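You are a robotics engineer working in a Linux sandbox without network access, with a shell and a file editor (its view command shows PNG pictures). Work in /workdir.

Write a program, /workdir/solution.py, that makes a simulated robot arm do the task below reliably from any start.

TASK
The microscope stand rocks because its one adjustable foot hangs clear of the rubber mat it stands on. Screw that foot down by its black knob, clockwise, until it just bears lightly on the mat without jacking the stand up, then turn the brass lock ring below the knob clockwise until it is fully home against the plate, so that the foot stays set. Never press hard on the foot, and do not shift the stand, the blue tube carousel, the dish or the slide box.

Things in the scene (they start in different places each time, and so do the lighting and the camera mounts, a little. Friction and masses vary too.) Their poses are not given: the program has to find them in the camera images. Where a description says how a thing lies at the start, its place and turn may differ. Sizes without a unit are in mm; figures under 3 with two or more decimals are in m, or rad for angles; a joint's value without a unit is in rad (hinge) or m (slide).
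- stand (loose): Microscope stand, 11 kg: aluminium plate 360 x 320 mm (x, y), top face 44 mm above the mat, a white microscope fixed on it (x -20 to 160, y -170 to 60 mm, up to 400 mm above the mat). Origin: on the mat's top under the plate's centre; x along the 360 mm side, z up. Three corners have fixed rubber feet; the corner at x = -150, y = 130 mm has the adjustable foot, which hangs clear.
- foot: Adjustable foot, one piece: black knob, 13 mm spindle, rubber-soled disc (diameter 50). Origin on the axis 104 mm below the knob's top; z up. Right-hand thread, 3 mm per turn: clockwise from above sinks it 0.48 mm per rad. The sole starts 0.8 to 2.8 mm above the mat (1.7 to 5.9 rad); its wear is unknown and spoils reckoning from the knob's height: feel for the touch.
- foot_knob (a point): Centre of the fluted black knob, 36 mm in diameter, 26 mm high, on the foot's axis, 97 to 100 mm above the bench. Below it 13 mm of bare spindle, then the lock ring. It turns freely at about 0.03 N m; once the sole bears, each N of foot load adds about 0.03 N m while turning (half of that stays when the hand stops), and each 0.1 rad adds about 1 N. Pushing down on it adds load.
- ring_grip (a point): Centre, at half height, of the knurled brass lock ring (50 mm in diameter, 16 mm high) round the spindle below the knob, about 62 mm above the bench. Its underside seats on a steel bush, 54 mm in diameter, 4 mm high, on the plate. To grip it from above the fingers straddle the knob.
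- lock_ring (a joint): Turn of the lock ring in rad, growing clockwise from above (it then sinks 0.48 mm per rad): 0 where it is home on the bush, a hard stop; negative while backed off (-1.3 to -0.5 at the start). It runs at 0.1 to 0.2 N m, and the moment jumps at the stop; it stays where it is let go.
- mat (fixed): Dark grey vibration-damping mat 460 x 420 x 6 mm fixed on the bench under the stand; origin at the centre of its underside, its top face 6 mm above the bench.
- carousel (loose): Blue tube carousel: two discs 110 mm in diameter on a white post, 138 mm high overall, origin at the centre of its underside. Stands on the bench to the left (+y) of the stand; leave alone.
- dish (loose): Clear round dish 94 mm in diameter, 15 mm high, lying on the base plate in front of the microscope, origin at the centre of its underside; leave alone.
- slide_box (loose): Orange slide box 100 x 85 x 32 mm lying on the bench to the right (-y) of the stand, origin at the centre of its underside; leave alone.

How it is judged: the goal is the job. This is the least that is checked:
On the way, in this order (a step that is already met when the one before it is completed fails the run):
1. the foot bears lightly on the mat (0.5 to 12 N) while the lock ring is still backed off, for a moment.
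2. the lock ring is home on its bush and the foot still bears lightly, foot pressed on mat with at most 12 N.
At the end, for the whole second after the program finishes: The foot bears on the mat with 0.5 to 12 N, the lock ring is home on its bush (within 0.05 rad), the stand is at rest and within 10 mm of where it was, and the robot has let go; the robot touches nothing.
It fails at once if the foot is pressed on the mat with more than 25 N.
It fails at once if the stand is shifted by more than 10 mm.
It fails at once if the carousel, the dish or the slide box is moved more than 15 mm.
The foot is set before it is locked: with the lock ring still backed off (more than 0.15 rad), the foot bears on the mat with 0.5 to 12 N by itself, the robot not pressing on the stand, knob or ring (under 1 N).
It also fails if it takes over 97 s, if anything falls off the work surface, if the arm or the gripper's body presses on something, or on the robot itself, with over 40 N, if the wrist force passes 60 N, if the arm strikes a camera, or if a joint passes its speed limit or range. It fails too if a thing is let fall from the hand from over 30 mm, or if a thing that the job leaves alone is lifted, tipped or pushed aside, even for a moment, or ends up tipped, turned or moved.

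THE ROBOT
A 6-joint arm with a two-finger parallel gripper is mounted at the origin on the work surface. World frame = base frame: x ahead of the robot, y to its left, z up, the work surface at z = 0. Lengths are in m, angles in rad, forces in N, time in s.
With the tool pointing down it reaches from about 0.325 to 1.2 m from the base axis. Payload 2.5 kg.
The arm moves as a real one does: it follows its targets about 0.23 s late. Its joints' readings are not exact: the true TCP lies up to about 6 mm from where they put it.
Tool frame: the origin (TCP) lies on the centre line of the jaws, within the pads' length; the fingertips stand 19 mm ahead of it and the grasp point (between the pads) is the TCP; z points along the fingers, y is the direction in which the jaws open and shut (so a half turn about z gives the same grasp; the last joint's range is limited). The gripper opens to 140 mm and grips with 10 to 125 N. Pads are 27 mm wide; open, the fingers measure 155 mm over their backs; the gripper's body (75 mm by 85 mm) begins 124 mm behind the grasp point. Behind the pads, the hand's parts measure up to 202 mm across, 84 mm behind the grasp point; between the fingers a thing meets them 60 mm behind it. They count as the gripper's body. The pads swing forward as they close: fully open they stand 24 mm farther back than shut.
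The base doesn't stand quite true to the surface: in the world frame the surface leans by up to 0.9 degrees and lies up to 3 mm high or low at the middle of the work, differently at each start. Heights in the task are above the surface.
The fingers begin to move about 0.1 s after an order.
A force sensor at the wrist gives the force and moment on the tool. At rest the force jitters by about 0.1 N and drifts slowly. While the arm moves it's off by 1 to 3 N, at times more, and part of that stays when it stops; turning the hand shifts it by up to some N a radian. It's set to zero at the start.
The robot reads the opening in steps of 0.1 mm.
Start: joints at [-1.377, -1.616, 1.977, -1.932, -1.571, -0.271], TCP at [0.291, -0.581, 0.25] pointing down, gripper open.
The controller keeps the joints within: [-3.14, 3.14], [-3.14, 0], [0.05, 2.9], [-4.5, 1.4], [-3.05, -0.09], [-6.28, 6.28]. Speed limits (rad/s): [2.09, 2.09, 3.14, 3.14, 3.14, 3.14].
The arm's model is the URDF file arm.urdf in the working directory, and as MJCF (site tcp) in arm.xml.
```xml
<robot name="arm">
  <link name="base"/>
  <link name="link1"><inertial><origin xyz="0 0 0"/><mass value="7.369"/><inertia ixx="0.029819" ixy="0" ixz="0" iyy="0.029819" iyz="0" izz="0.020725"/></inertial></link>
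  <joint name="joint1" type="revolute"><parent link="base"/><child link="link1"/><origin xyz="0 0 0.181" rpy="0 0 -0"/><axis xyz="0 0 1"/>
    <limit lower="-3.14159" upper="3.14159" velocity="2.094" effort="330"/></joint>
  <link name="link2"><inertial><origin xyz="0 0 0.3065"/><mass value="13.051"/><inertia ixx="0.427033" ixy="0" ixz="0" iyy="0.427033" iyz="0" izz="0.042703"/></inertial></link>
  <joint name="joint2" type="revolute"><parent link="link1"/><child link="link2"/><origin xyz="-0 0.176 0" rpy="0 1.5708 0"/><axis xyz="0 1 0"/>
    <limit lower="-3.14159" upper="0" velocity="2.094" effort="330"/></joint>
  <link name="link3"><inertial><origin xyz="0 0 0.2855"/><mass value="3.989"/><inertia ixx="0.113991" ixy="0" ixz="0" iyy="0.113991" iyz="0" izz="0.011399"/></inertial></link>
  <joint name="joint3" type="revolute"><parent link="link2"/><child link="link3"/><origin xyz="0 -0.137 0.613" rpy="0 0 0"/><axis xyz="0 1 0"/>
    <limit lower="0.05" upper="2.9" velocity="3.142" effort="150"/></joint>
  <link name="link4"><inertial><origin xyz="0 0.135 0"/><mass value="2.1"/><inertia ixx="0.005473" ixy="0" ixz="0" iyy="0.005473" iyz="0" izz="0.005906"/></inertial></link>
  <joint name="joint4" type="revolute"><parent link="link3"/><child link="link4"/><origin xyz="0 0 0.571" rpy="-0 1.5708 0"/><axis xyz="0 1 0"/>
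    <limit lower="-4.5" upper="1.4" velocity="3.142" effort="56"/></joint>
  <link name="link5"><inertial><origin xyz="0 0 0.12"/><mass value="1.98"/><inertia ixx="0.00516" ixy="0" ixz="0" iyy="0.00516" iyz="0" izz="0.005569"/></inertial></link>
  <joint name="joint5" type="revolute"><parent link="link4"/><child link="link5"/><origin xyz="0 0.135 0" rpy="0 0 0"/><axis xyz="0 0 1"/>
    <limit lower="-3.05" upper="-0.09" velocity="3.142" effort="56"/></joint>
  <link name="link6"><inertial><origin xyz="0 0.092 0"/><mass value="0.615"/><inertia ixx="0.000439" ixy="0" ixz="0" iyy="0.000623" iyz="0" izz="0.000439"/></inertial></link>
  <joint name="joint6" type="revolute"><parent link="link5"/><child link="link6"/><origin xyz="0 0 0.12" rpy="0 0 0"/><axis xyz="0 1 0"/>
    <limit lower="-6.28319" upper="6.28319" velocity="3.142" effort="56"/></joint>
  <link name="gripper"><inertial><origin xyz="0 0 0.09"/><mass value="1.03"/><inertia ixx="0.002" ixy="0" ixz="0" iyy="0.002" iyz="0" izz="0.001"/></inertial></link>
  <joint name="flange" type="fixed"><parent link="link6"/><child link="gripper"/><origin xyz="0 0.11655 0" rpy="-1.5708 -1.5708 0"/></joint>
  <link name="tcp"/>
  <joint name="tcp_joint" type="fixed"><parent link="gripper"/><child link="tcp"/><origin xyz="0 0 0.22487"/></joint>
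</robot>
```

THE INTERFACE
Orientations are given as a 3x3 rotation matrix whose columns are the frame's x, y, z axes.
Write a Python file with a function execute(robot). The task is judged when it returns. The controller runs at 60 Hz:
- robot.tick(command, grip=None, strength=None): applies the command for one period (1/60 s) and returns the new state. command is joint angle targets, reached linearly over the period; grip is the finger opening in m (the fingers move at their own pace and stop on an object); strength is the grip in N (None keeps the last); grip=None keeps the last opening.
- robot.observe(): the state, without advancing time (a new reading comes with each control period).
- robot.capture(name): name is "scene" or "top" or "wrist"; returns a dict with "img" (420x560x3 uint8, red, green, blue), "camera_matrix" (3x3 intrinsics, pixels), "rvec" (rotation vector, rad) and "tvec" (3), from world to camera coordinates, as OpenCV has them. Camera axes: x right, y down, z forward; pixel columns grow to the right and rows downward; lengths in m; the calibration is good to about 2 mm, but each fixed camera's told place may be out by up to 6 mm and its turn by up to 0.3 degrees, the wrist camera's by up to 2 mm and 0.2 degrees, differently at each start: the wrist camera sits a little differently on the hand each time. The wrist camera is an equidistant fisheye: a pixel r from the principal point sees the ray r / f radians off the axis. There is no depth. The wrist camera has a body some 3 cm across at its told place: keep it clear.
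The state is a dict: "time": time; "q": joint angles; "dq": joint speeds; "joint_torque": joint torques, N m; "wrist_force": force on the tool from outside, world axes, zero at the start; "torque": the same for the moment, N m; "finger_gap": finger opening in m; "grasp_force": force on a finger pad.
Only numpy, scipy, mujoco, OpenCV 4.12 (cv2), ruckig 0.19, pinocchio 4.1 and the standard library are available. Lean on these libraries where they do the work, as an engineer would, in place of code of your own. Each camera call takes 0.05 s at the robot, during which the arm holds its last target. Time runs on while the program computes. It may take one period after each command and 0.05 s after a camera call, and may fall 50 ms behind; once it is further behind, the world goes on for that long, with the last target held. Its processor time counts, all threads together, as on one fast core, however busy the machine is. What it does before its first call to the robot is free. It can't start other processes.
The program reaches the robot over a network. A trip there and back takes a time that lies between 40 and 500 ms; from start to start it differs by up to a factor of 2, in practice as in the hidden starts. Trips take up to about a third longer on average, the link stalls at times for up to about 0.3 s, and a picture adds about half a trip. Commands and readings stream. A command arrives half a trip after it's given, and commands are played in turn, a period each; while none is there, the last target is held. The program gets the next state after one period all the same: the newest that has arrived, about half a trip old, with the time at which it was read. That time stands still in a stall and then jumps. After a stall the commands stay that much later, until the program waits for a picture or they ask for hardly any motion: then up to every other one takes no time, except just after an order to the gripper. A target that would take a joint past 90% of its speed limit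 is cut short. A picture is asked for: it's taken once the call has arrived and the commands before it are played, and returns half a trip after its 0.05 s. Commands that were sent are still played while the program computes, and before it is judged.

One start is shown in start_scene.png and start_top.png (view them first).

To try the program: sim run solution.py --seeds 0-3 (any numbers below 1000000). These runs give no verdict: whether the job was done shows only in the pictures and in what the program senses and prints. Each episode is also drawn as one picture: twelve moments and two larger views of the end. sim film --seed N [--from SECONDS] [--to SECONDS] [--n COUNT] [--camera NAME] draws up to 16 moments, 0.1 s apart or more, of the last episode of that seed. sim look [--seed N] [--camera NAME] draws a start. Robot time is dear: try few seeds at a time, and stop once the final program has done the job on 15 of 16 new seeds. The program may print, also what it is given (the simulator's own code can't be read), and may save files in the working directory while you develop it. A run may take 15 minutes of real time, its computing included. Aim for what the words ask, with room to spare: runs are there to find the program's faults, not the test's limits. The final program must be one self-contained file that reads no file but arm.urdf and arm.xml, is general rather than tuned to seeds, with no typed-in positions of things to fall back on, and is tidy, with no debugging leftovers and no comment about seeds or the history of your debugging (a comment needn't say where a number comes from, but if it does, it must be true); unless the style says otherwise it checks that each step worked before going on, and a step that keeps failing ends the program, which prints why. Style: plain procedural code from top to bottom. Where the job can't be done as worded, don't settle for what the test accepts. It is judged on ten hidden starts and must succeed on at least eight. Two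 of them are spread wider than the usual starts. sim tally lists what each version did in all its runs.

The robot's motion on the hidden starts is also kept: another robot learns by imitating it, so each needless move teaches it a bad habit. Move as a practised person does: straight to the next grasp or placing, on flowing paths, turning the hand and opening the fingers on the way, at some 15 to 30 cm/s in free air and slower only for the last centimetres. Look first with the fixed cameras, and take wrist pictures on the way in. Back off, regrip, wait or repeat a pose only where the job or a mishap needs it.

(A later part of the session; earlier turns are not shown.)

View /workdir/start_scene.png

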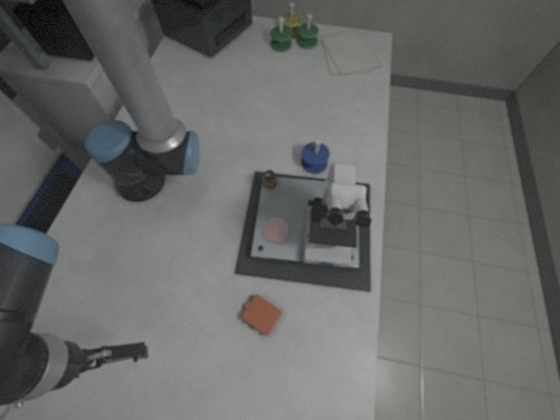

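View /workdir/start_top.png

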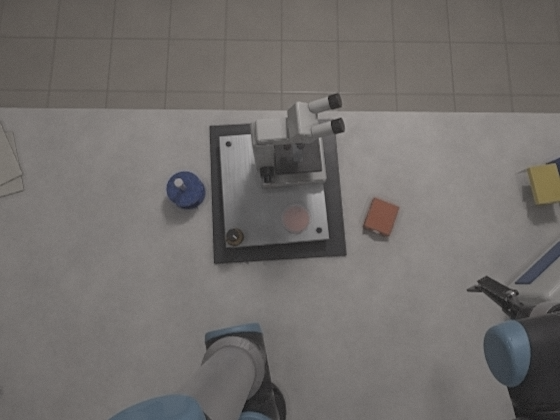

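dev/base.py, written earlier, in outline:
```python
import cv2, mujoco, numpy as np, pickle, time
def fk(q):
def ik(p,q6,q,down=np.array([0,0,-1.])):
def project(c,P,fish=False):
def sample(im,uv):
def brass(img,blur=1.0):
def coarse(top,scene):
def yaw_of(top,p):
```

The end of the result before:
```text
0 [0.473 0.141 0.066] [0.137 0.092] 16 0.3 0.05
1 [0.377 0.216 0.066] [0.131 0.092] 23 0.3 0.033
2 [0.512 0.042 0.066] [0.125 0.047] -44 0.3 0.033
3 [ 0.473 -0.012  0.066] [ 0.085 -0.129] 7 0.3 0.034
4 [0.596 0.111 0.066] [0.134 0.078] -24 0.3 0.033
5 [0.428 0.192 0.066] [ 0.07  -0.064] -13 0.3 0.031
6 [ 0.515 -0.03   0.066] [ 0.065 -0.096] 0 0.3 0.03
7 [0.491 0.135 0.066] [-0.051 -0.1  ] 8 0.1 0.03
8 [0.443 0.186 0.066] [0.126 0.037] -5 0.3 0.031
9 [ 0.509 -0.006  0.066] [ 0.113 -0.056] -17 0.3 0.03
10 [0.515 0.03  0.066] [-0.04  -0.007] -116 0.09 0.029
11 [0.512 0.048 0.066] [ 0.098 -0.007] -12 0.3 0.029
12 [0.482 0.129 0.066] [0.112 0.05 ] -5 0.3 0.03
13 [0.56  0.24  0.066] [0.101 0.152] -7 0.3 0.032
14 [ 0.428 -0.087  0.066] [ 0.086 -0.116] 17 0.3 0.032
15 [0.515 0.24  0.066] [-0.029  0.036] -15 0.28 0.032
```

```bash
cd /workdir; cat > dev/probe1.py <<'E'
import sys; sys.path.insert(0,'/workdir/dev')
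from base import *
def execute(robot):
    log=[]; pics=[]
    top=robot.capture('top'); scene=robot.capture('scene')
    p,v,_=coarse(top,scene); yaw,ys=yaw_of(top,p); print(p,v,np.degrees(yaw),ys)
    q=np.array(robot.observe()['q']); st={'q':q}
    def tick(qc,g=None,s=None):
        r=robot.tick(qc,g,s); st['q']=qc; log.append((qc.copy(),r)); return r
    def move(pts,q6,T,g=None):
        p0=fk(st['q'])[0]; a=st['q'][5]; n=int(T*60); P=[p0]+pts
        for i in range(1,n+1):
            u=i/n; s=u**3*(10-15*u+6*u*u); Q=P
            while len(Q)>1: Q=[x+(y-x)*s for x,y in zip(Q,Q[1:])]
            tick(ik(Q[0],a+(q6-a)*s,st['q']),g)
    def hold(T,g=None,s=None):
        for i in range(int(T*60)): tick(st['q'],g,s)
    def snap():
        c=robot.capture('wrist'); c['s']=robot.observe(); c['qc']=st['q']; pics.append(c)
    ex=np.array([np.cos(yaw),np.sin(yaw),0]); ey=np.array([-ex[1],ex[0],0])
    k=np.array([p[0],p[1],0]); Z=np.array([0,0,1.])
    move([k-.1*ex-.35*ey+.27*Z,k-.02*ex-.09*ey+.24*Z],-2.,3.5,.08); snap(); hold(.6); snap()
    move([k+.17*Z],-2.2,1.2); snap();hold(.6); snap()
    move([k+.14*Z],-2.2,.6); hold(.6); snap()
    for a in (-.6,1.,2.6,4.2):
        move([k+.14*Z],a,2.); hold(.6); snap()
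    pickle.dump(dict(log=log,pics=pics,top=top,scene=scene,p=p,yaw=yaw),open(f'/workdir/dev/p1_{int(time.time()*1000)}.pkl','wb'))
E
sim run dev/probe1.py --seeds 2,7 ; ls dev pics
```

```text
seed 2: ran (20.64 s)
  peaks (forces smoothed over 0.04 s; joint_speed as a share of its limit): {'wrist_N': 0.64, 'joint_speed': 0.46}
  printed:
    [0.515 0.024 0.066] [np.float32(0.12639731), np.float32(0.20656297)] -41.0 0.3
seed 7: ran (20.41 s)
  peaks (forces smoothed over 0.04 s; joint_speed as a share of its limit): {'wrist_N': 0.66, 'joint_speed': 0.46}
  printed:
    [0.485 0.129 0.066] [np.float32(0.1355471), np.float32(0.12294229)] 11.0 0.3
seed 2 drawn, picture: /workdir/pics/film_4_2.png
seed 7 drawn, picture: /workdir/pics/film_4_7.png
2 run
dev:
a.py
base.py
grab.py
grab_1799214006494.pkl
grab_1799214006541.pkl
looks
p1_1799214212530.pkl
p1_1799214214126.pkl
probe1.py
t1.py

pics:
film_4_2.png
film_4_7.png
look_1.png
look_2.png
look_3.png
look_4.png
```

```bash
cd /workdir; cat > dev/plot.py <<'E'
import numpy as np, cv2
COL=[(0,0,220),(0,150,0),(220,0,0),(0,0,0),(200,0,200),(0,160,200)]
def plot(panels,fn,W=1500,H=230):
    out=[]
    for name,t,Y in panels:
        Y=np.asarray(Y,float); Y=Y.reshape(len(Y),-1); t=np.asarray(t)
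        im=np.full((H,W,3),255,np.uint8); lo,hi=np.nanmin(Y),np.nanmax(Y); hi+=1e-9
        fx=lambda x:70+(x-t.min())/(t.max()-t.min())*(W-80); fy=lambda y:H-18-(y-lo)/(hi-lo)*(H-30)
        def ticks(a,b,n):
            s=10**np.floor(np.log10((b-a)/n)); s*=[m for m in (1,2,5,10) if (b-a)/s/m<=n][0]
            return np.arange(np.ceil(a/s)*s,b,s)
        for y in ticks(lo,hi,8):
            cv2.line(im,(70,int(fy(y))),(W,int(fy(y))),(220,220,220)); cv2.putText(im,f'{round(y,6):g}',(2,int(fy(y))+4),0,.4,(0,0,0))
        for x in ticks(t.min(),t.max(),30):
            cv2.line(im,(int(fx(x)),0),(int(fx(x)),H-16),(220,220,220)); cv2.putText(im,f'{round(x,4):g}',(int(fx(x))-8,H-3),0,.4,(0,0,0))
        for j in range(Y.shape[1]):
            cv2.polylines(im,[np.c_[fx(t),fy(Y[:,j])].astype(np.int32)],False,COL[j%6],1,cv2.LINE_AA)
        cv2.putText(im,name,(80,14),0,.5,(0,0,0)); out.append(im)
    cv2.imwrite(fn,np.vstack(out))
E
cat > dev/v1.py <<'E'
import sys; sys.path.insert(0,'dev')
from base import *; from plot import plot
import glob
P=[];ims=[]
for f in sorted(glob.glob('dev/p1_*')):
    o=pickle.load(open(f,'rb')); L=o['log']; t=np.array([r['time'] for _,r in L]); g=lambda k:np.array([r[k] for _,r in L])
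    P+=[('q6',t,np.c_[g('q')[:,5],[c[5] for c,_ in L]]),('F',t,g('wrist_force')),('T',t,g('torque'))]
    ims+=[o['pics'][i]['img'][...,::-1] for i in (1,3,4)]
    for c in o['pics']:
        p,R=fk(c['s']['q']); Rc=cv2.Rodrigues(np.array(c['rvec']))[0]; pc=-Rc.T@np.ravel(c['tvec'])
        print(round(c['s']['time'],2),(R.T@(pc-p)*1000).round(2),((p-fk(c['qc'])[0])*1000).round(2))
plot(P,'/tmp/p.png'); cv2.imwrite('/tmp/w.png',np.vstack([np.hstack(ims[:3]),np.hstack(ims[3:])]))
E
python dev/v1.py
```

View /tmp/p.png

View /tmp/w.png

View /workdir/pics/film_4_2.png

```text
3.9 [  78.2    13.98 -205.03] [-0.13 -1.29  0.14]
4.64 [  79.4    13.76 -204.92] [ 0.  0. -0.]
5.99 [  76.27   13.25 -207.38] [-0.12 -3.4   2.54]
6.73 [  79.4    13.77 -204.91] [-0. -0.  0.]
8.08 [  79.39   13.77 -204.93] [-0.01  0.01  0.01]
10.83 [  79.4    13.76 -204.91] [0.01 0.   0.01]
13.57 [  79.41   13.76 -204.91] [-0.    0.01  0.  ]
16.32 [  79.4    13.76 -204.91] [-0.01 -0.01 -0.  ]
19.07 [  79.4    13.76 -204.9 ] [ 0.   -0.    0.01]
3.97 [  78.51   13.27 -205.05] [-0.94 -0.62  0.12]
4.73 [  79.42   13.76 -204.91] [-0.   -0.01 -0.  ]
6.1 [  77.99   11.49 -207.68] [-2.6  -1.94  2.34]
6.87 [  79.4    13.76 -204.9 ] [ 0.   -0.    0.01]
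8.23 [  79.4    13.77 -204.93] [ 0.   -0.    0.02]
11.01 [  79.4    13.76 -204.91] [ 0.    0.01 -0.  ]
13.78 [  79.41   13.76 -204.92] [-0.01  0.01 -0.01]
16.54 [  79.4    13.75 -204.92] [-0.01  0.01 -0.01]
19.31 [  79.4    13.76 -204.92] [-0.   -0.   -0.01]
```

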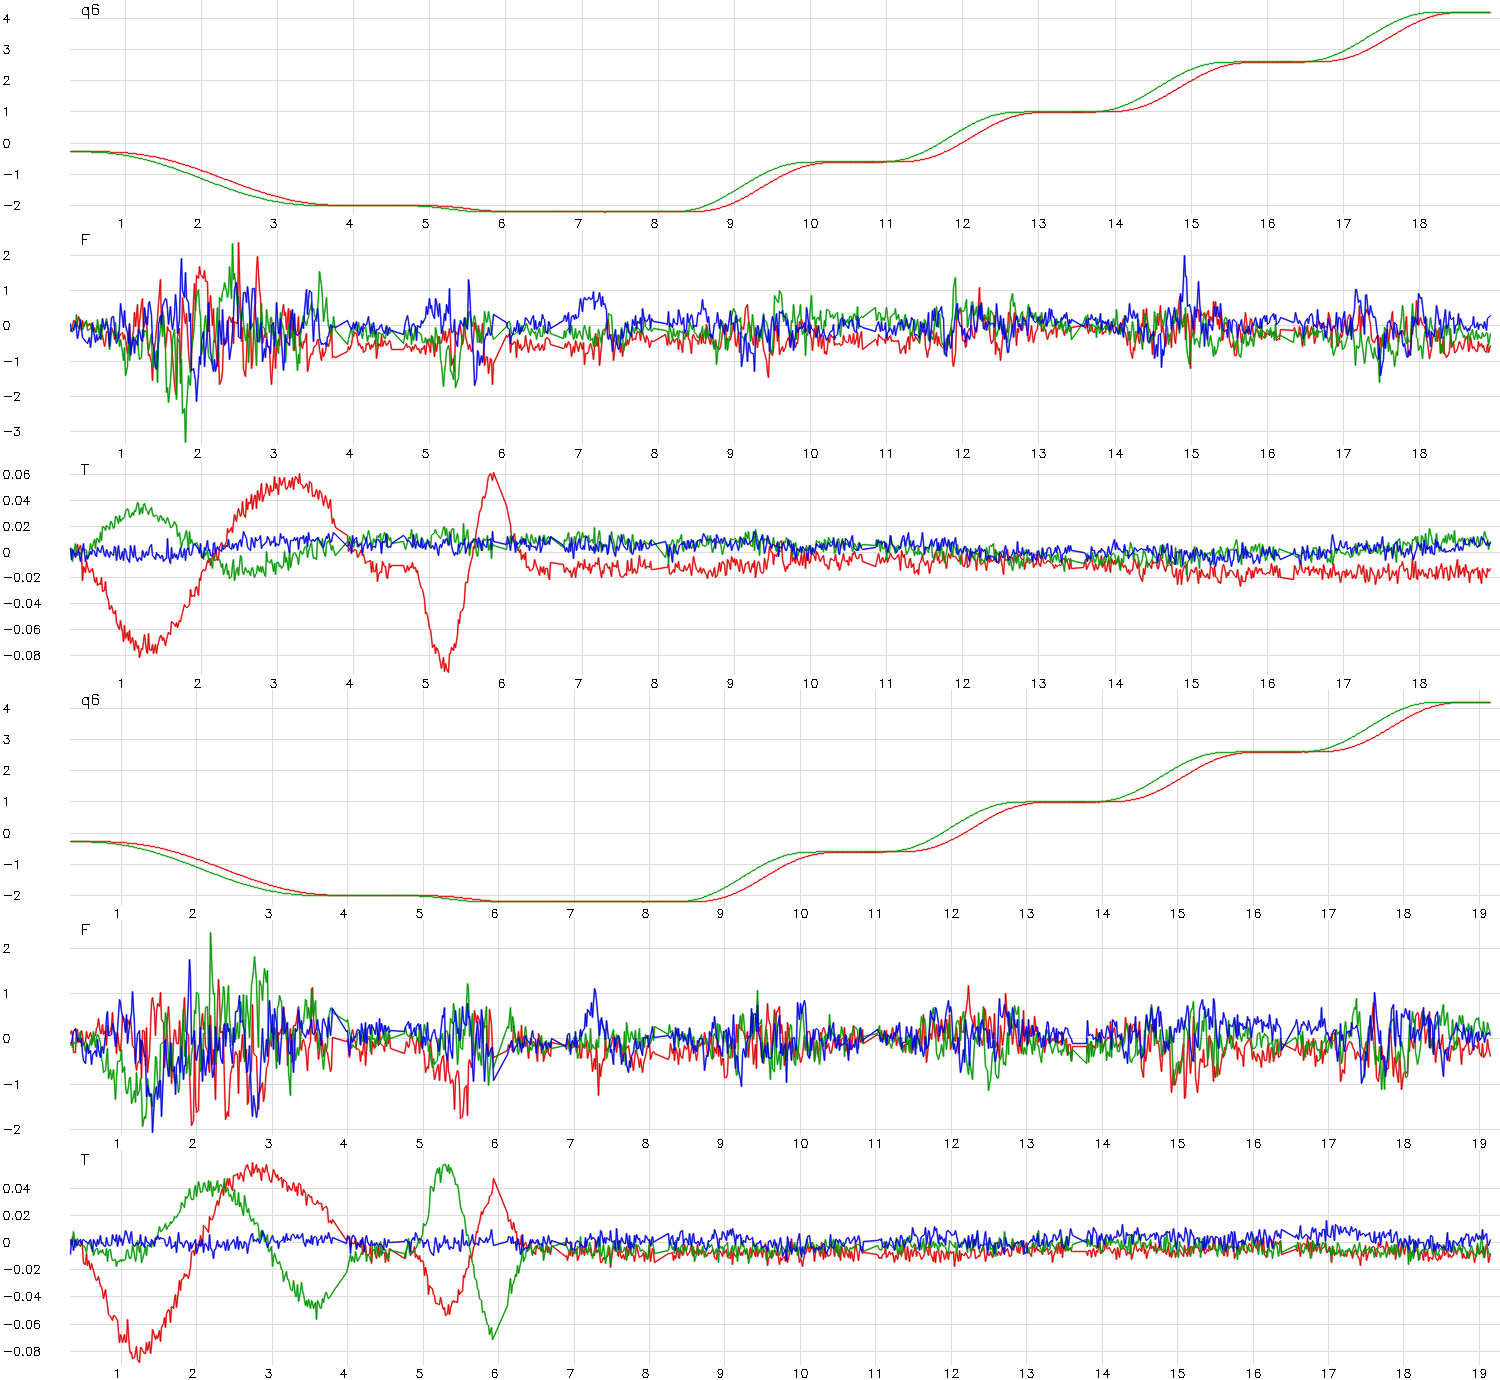

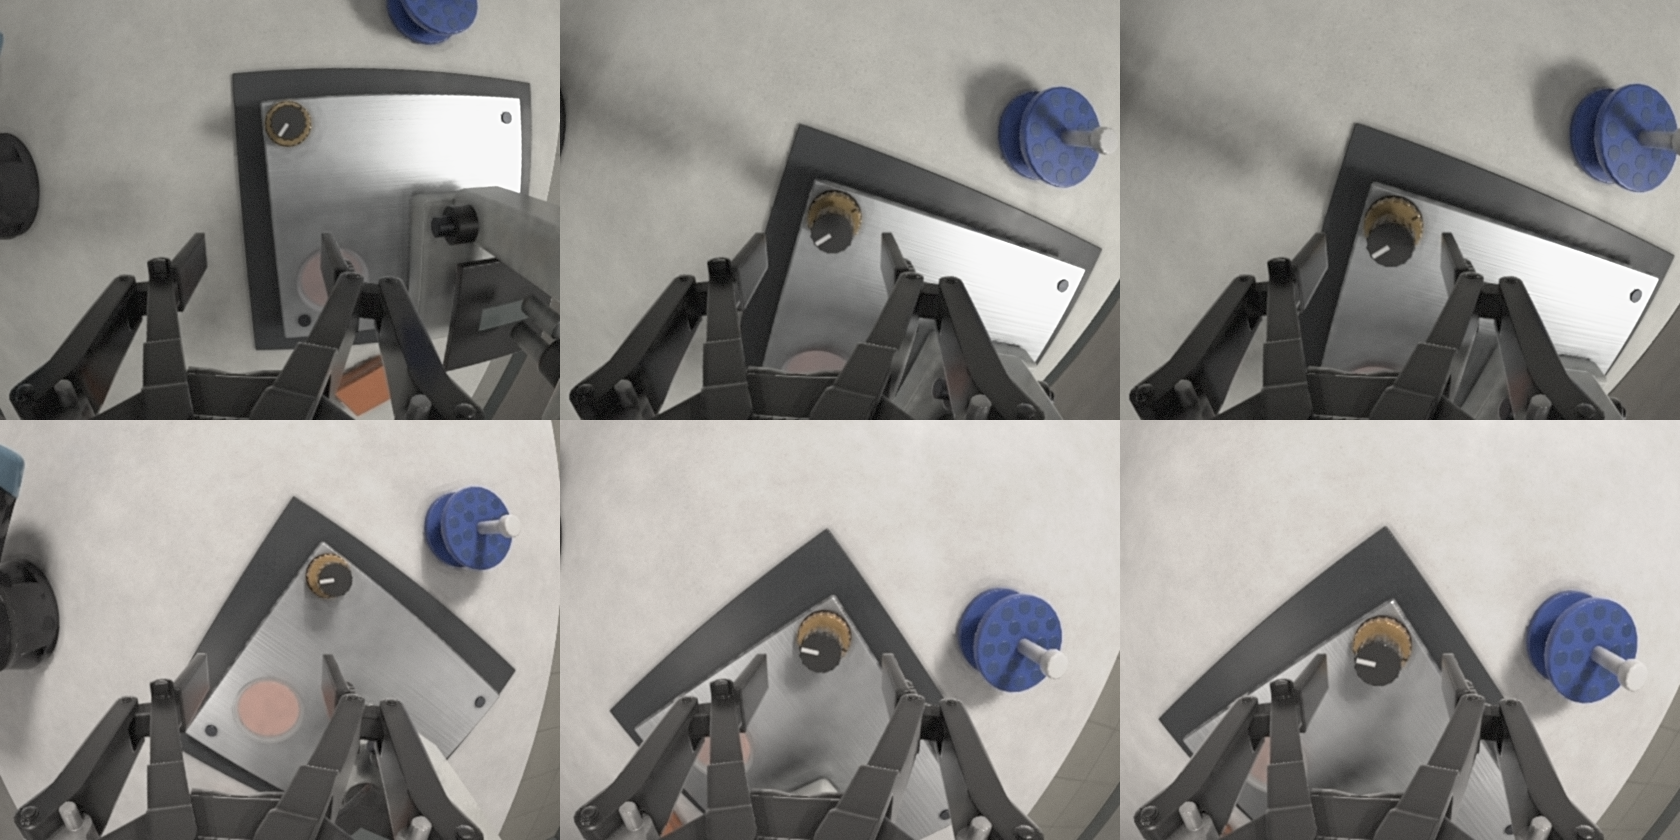

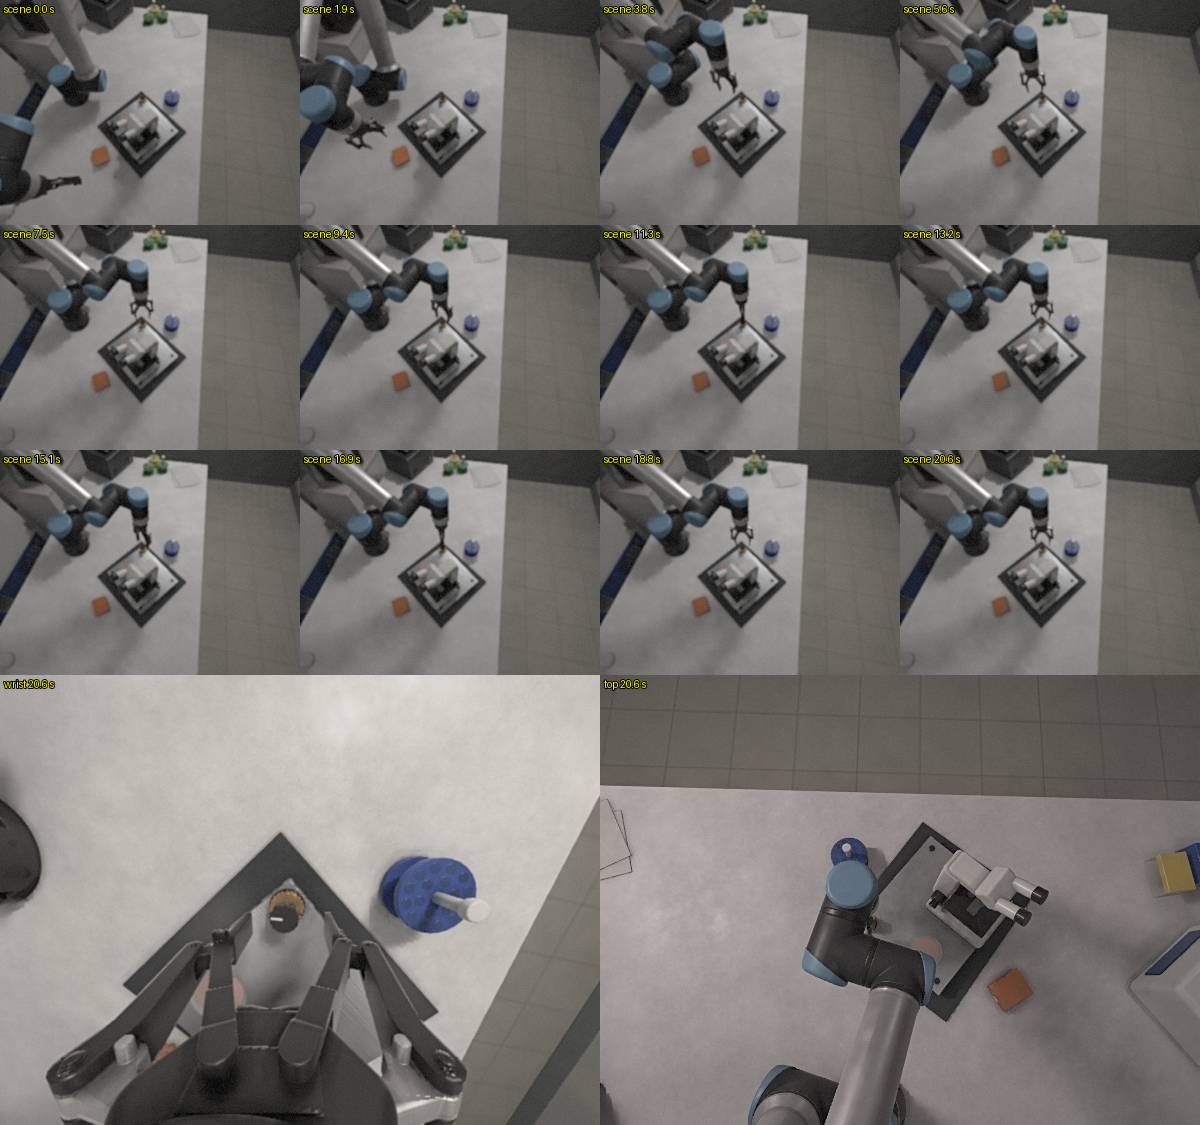

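```bash
cd /workdir; cat > dev/v2.py <<'E'
import sys; sys.path.insert(0,'dev')
from base import *
import glob
rows=[]
for f in sorted(glob.glob('dev/p1_*')):
    o=pickle.load(open(f,'rb')); r=[]
    for i in (0,2,4,5,6):
        c=o['pics'][i]; u=project(c,np.r_[o['p'][:2],.085],True).astype(int)
        r.append(cv2.resize(c['img'][u[1]-50:u[1]+50,u[0]-50:u[0]+50,::-1],None,fx=4,fy=4,interpolation=cv2.INTER_CUBIC))
    rows.append(np.hstack(r))
cv2.imwrite('/tmp/w.png',np.vstack(rows))
E
python dev/v2.py
```

View /tmp/w.png

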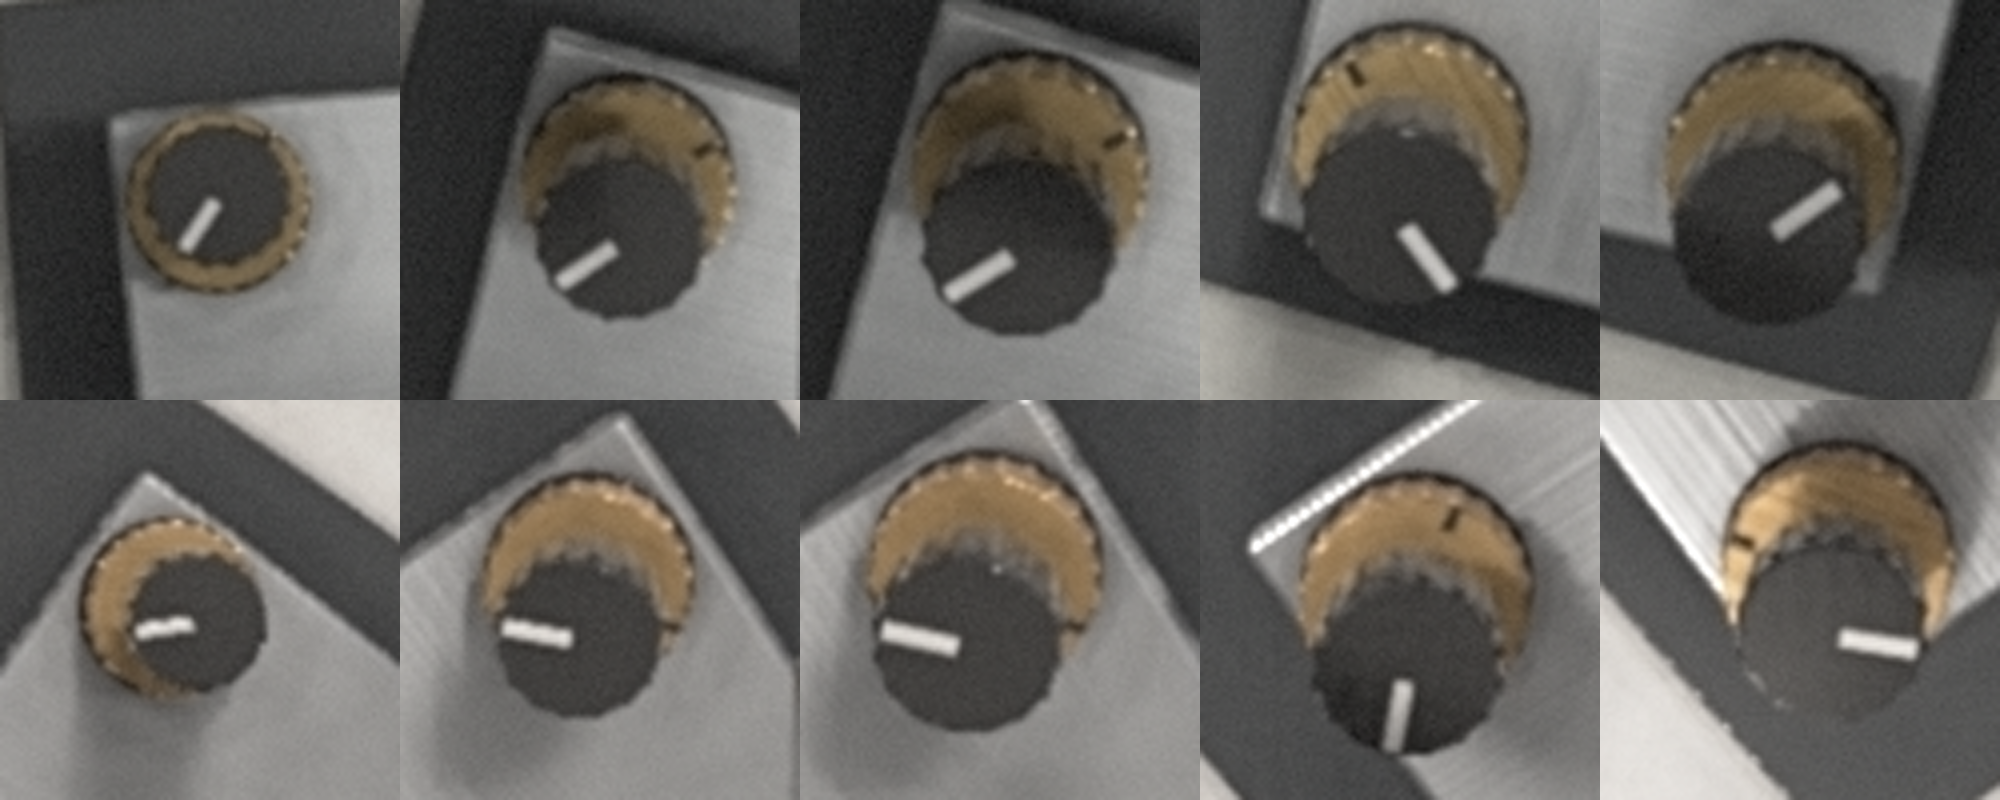

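```bash
cd /workdir; cat >> dev/base.py <<'E'
from scipy.optimize import least_squares
from scipy.special import expit
BAR=[.001,.017,.002]
def knob_face(x,y,soft=.0004):
    return expit((x-BAR[0])/soft)*expit((BAR[1]-x)/soft)*expit((BAR[2]-np.abs(y))/soft)
def gray(c): return cv2.cvtColor(c['img'],cv2.COLOR_RGB2GRAY).astype(np.float32)
def search(c,p):
    g=np.arange(-50,51)*.001; X,Y=np.meshgrid(g,g)
    im=sample(gray(c),project(c,np.stack([X,Y,0*X],-1)+p,True))
    x,y=X[34:67,34:67],Y[34:67,34:67]; mask=(np.hypot(x,y)<=.016).astype(np.float32); best=(-1,)
    for a in np.arange(0,2*np.pi,np.pi/12):
        T=knob_face(x*np.cos(a)+y*np.sin(a),y*np.cos(a)-x*np.sin(a),.0006).astype(np.float32)
        r=np.nan_to_num(cv2.matchTemplate(im,T,cv2.TM_CCOEFF_NORMED,mask=mask),posinf=0,neginf=0)
        _,v,_,(i,j)=cv2.minMaxLoc(r)
        if v>best[0]: best=(v,p+[g[i+16],g[j+16],0],a)
    return best
def refine(cs,p,a,zw=.01):
    g=np.arange(-16,16.1,.7)*.001; X,Y=np.meshgrid(g,g); m=np.hypot(X,Y)<=.016; x,y=X[m],Y[m]
    from scipy.ndimage import map_coordinates
    T=knob_face(x,y); T-=T.mean(); T/=np.linalg.norm(T); G=[gray(c) for c in cs]
    def res(v):
        w=(x+1j*y)*np.exp(1j*(a+v[3]*.1)); P=np.c_[w.real,w.imag,0*x]+p+v[:3]*.001; out=[]
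        for c,im in zip(cs,G):
            s=map_coordinates(im,project(c,P,True).T[::-1],order=1,output=float); s-=s.mean(); out.append(s/np.linalg.norm(s)-T)
        return np.r_[np.concatenate(out),v[2]*zw]
    r=least_squares(res,np.zeros(4),max_nfev=30)
    return p+r.x[:3]*.001,a+r.x[3]*.1,1-r.cost/len(cs)
E
cat > dev/v3.py <<'E'
import sys; sys.path.insert(0,'dev')
from base import *
import glob
np.set_printoptions(precision=2,suppress=True)
rows=[]
for f in sorted(glob.glob('dev/p1_*')):
    o=pickle.load(open(f,'rb')); r=[]; p0=np.r_[o['p'][:2],.1115]; P=o['pics']; print(p0*1000)
    for i,c in enumerate(P):
        t=time.time(); v,p,a=search(c,p0); p2,a2,sc=refine([c],p,a,1.); print(i,round(v,2),p*1000,p2*1000,round(a2,2),round(sc,3),round(time.time()-t,3))
    v,p,a=search(P[4],p0)
    for idx in ((0,4),(1,4),(1,3),(2,4),(4,5,6,7,8),(0,4)):
        p2,a2,sc=refine([P[i] for i in idx],p,a,.002); print(idx,p2*1000,sc)
    for i in (1,3,4,5,6):
        c=P[i]; p3,a3,_=refine([c],p2,a2,1.)
        g=np.arange(-200,200)*.000125; X,Y=np.meshgrid(g,g); w=(X+1j*Y)*np.exp(1j*a3)
        im=sample(c['img'],project(c,np.stack([w.real,w.imag,0*X],-1)+p3,True))[...,::-1].copy()
        cv2.circle(im,(200,200),144,(0,255,0)); cv2.rectangle(im,(208,184),(336,216),(0,0,255)); r.append(im)
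    rows.append(np.hstack(r))
cv2.imwrite('/tmp/w.png',np.vstack(rows))
cv2.imwrite('/tmp/f.png',cv2.resize(P[0]['img'][210:310,150:390,::-1],None,fx=7,fy=7,interpolation=cv2.INTER_CUBIC)); print(P[0]['s']['finger_gap'])
E
python dev/v3.py
```

View /tmp/w.png

View /tmp/f.png

```text
[485.  129.  111.5]
0 0.98 [489.  130.  111.5] [488.5  130.23 111.5 ] 4.26 0.988 0.096
1 0.97 [489.  130.  111.5] [488.49 130.22 111.5 ] 4.26 0.988 0.076
2 0.94 [490.  130.  111.5] [489.32 129.65 111.5 ] 4.26 0.968 0.078
3 0.95 [490.  129.  111.5] [489.38 129.55 111.5 ] 4.26 0.973 0.079
4 0.94 [490.  130.  111.5] [489.23 129.59 111.5 ] 4.26 0.964 0.088
5 0.97 [490.  130.  111.5] [489.36 130.13 111.5 ] 4.26 0.987 0.085
6 0.94 [490.  129.  111.5] [489.94 129.83 111.5 ] 4.26 0.965 0.088
7 0.94 [490.  129.  111.5] [489.77 129.44 111.5 ] 4.26 0.975 0.08
8 0.93 [490.  130.  111.5] [489.14 129.56 111.5 ] 4.26 0.956 0.078
(0, 4) [488.72 130.42 114.33] 0.9713729388940249
(1, 4) [488.71 130.4  114.29] 0.9708696744242951
(1, 3) [488.72 130.44 115.15] 0.9732483145278812
(2, 4) [489.81 128.22 107.09] 0.9683247512012018
(4, 5, 6, 7, 8) [489.53 129.73 111.49] 0.9551382799336371
(0, 4) [488.72 130.42 114.33] 0.9713729388940249
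[515.   24.  111.5]
0 0.96 [509.   20.  111.5] [509.32  20.95 111.5 ] 3.24 0.983 0.073
1 0.96 [509.   20.  111.5] [509.45  21.03 111.5 ] 3.25 0.99 0.072
2 0.93 [510.   23.  111.5] [510.19  21.44 111.5 ] 3.25 0.99 0.077
3 0.94 [510.   20.  111.5] [510.04  21.27 111.5 ] 3.25 0.991 0.072
4 0.93 [510.   21.  111.5] [509.91  21.4  111.5 ] 3.24 0.989 0.074
5 0.84 [511.   20.  111.5] [510.12  20.4  111.5 ] 3.25 0.909 0.08
6 0.92 [509.   20.  111.5] [508.73  20.56 111.5 ] 3.24 0.962 0.073
7 0.78 [510.   21.  111.5] [509.44  21.58 111.5 ] 3.25 0.843 0.088
8 0.93 [510.   23.  111.5] [509.95  21.38 111.5 ] 3.25 0.989 0.074
(0, 4) [509.77  20.81 109.82] 0.986102338360024
(1, 4) [509.81  20.84 109.83] 0.9900867505519791
(1, 3) [509.83  20.89 110.26] 0.9897125509705681
(2, 4) [510.07  20.44 108.46] 0.9905676102079324
(4, 5, 6, 7, 8) [509.63  20.97 110.44] 0.9097444102084759
(0, 4) [509.77  20.81 109.82] 0.986102338360024
0.08003
```

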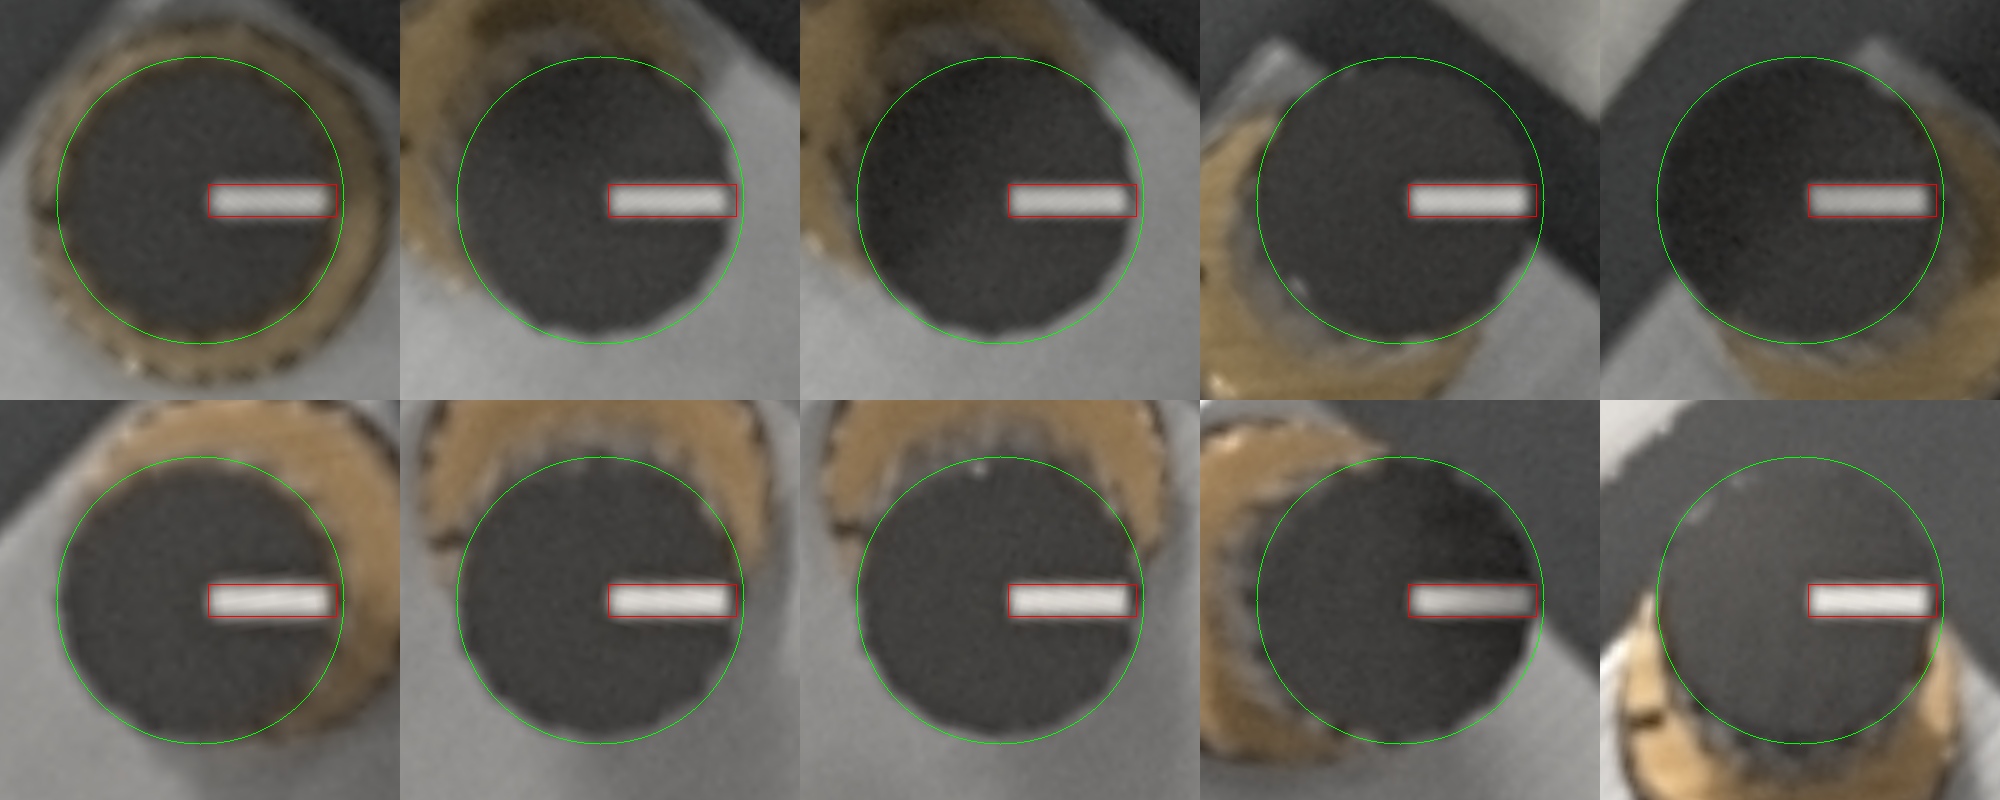

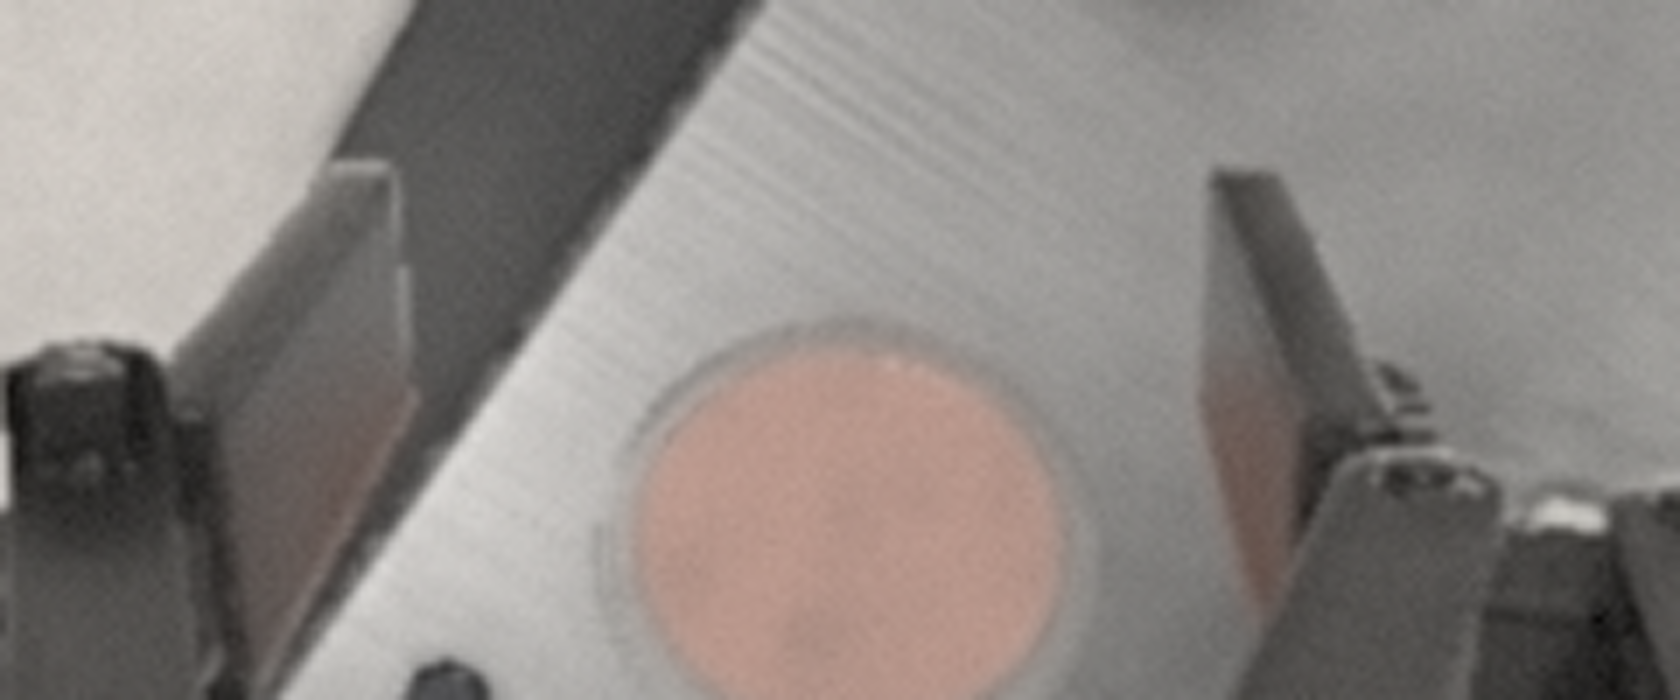

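```bash
cd /workdir; sed -i 's/BAR=\[.001,.017,.002\]/BAR=[.0015,.0165,.002]/' dev/base.py; cat > dev/probe2.py <<'E'
import sys; sys.path.insert(0,'/workdir/dev')
from base import *
def execute(robot):
    log=[]; pics=[]
    top=robot.capture('top'); scene=robot.capture('scene')
    p,v,_=coarse(top,scene); yaw,ys=yaw_of(top,p); print(p,v,np.degrees(yaw),ys)
    q=np.array(robot.observe()['q']); st={'q':q}
    def tick(qc,g=None,s=None):
        r=robot.tick(qc,g,s); st['q']=qc; log.append((qc.copy(),r)); return r
    def move(pts,q6,T,g=None):
        p0=fk(st['q'])[0]; a=st['q'][5]; n=int(T*60); P=[p0]+pts
        for i in range(1,n+1):
            u=i/n; s=u**3*(10-15*u+6*u*u); Q=P
            while len(Q)>1: Q=[x+(y-x)*s for x,y in zip(Q,Q[1:])]
            tick(ik(Q[0],a+(q6-a)*s,st['q']),g)
    def hold(T,g=None,s=None):
        for i in range(int(T*60)): tick(st['q'],g,s)
    def snap():
        c=robot.capture('wrist'); c['s']=robot.observe(); c['qc']=st['q']; pics.append(c); return c
    ex=np.array([np.cos(yaw),np.sin(yaw),0]); ey=np.array([-ex[1],ex[0],0])
    k=np.array([p[0],p[1],0]); Z=np.array([0,0,1.])
    move([k-.1*ex-.35*ey+.27*Z,k-.02*ex-.08*ey+.19*Z],-2.2,3.5,.07); c1=snap()
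    v,K,a=search(c1,k+.1115*Z); K,a,sc=refine([c1],K,a,1.); print(K,sc)
    move([K+.07*Z,K-.003*Z],-2.2,1.2); c2=snap()
    K,a,sc=refine([c1,c2],K,a,.002); print(K,sc)
    G=K-.003*Z
    move([G],-2.2,.4); hold(.5); hold(1.5,.02,20); 
    R=fk(st['q'])[1]
    for d in (R[:,1],R[:,0],Z):
        move([G+.0004*d],-2.2,.3); hold(.7); move([G-.0004*d],-2.2,.3); hold(.7);move([G],-2.2,.3); hold(.4)
    snap()
    q6=-2.2; off=np.zeros(3); Ts=[]
    for i in range(1200):
        q6+=min(.4,i*.02)/60
        r=log[-1][1]; off+=np.clip(np.array(r['wrist_force'])*.00004,-.001,.001)/60
        tick(ik(G+off-Z*.000477*(q6+2.2),q6,st['q'])); Ts.append(r['torque'][2])
        if np.mean(Ts[-10:])>.17 or np.linalg.norm(r['wrist_force'])>25: break
    hold(1.5); snap(); hold(1.2,.07); snap()
    pickle.dump(dict(log=log,pics=pics,top=top,scene=scene,p=p,yaw=yaw,G=G),open(f'/workdir/dev/p2_{int(time.time()*1000)}.pkl','wb'))
E
sim run dev/probe2.py --seeds 3; cat > dev/v4.py <<'E'
import sys; sys.path.insert(0,'dev')
from base import *; from plot import plot
import glob
f=sorted(glob.glob('dev/p2_*'))[-1]
o=pickle.load(open(f,'rb')); L=[l for l in o['log'] if l[1]['time']>5.8]; t=np.array([r['time'] for _,r in L]); g=lambda k:np.array([r[k] for _,r in L])
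Rs=np.array([fk(q)[1] for q in g('q')]); Ft=np.einsum('nij,ni->nj',Rs,g('wrist_force'))
pm=np.array([fk(q)[0] for q in g('q')])-o['G']; pc=np.array([fk(c)[0] for c,_ in L])-o['G']
plot([('q6',t,np.c_[g('q')[:,5],[c[5] for c,_ in L]]),('pos',t,np.c_[pm,pc]*1000),('Ftool',t,Ft),('Tz',t,g('torque')[:,2]),('Txy',t,g('torque')[:,:2]),('gap,grasp',t,np.c_[g('finger_gap')*1000,g('grasp_force')])],'/tmp/p.png')
cv2.imwrite('/tmp/w.png',np.hstack([cv2.resize(c['img'][130:380,140:390,::-1],None,fx=1.6,fy=1.6) for c in o['pics']]))
print(g('finger_gap')[::60])
E
python dev/v4.py
```

View /tmp/p.png

View /tmp/w.png

```text
seed 3: ran (30.77 s, 0.08 s of it while the program computed)
  peaks (forces smoothed over 0.04 s; joint_speed as a share of its limit): {'wrist_N': 12.41, 'joint_speed': 0.32}
  printed:
    [ 0.458 -0.015  0.066] [np.float32(0.119791225), np.float32(0.14828578)] 10.0 0.3
    [ 0.45643883 -0.01182633  0.11149915] 0.9818774386381548
    [ 0.45664506 -0.01145062  0.10802443] 0.9702269342000789
seed 3 drawn, picture: /workdir/pics/film_5_3.png
1 run
[0.06996  0.034556 0.034556 0.034556 0.034556 0.034556 0.034556 0.034556
 0.034556 0.034556 0.034556 0.034556 0.034556 0.034556 0.034556 0.034556
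 0.034556 0.034556 0.034556 0.034556 0.034556 0.034556 0.034556 0.06996 ]
```

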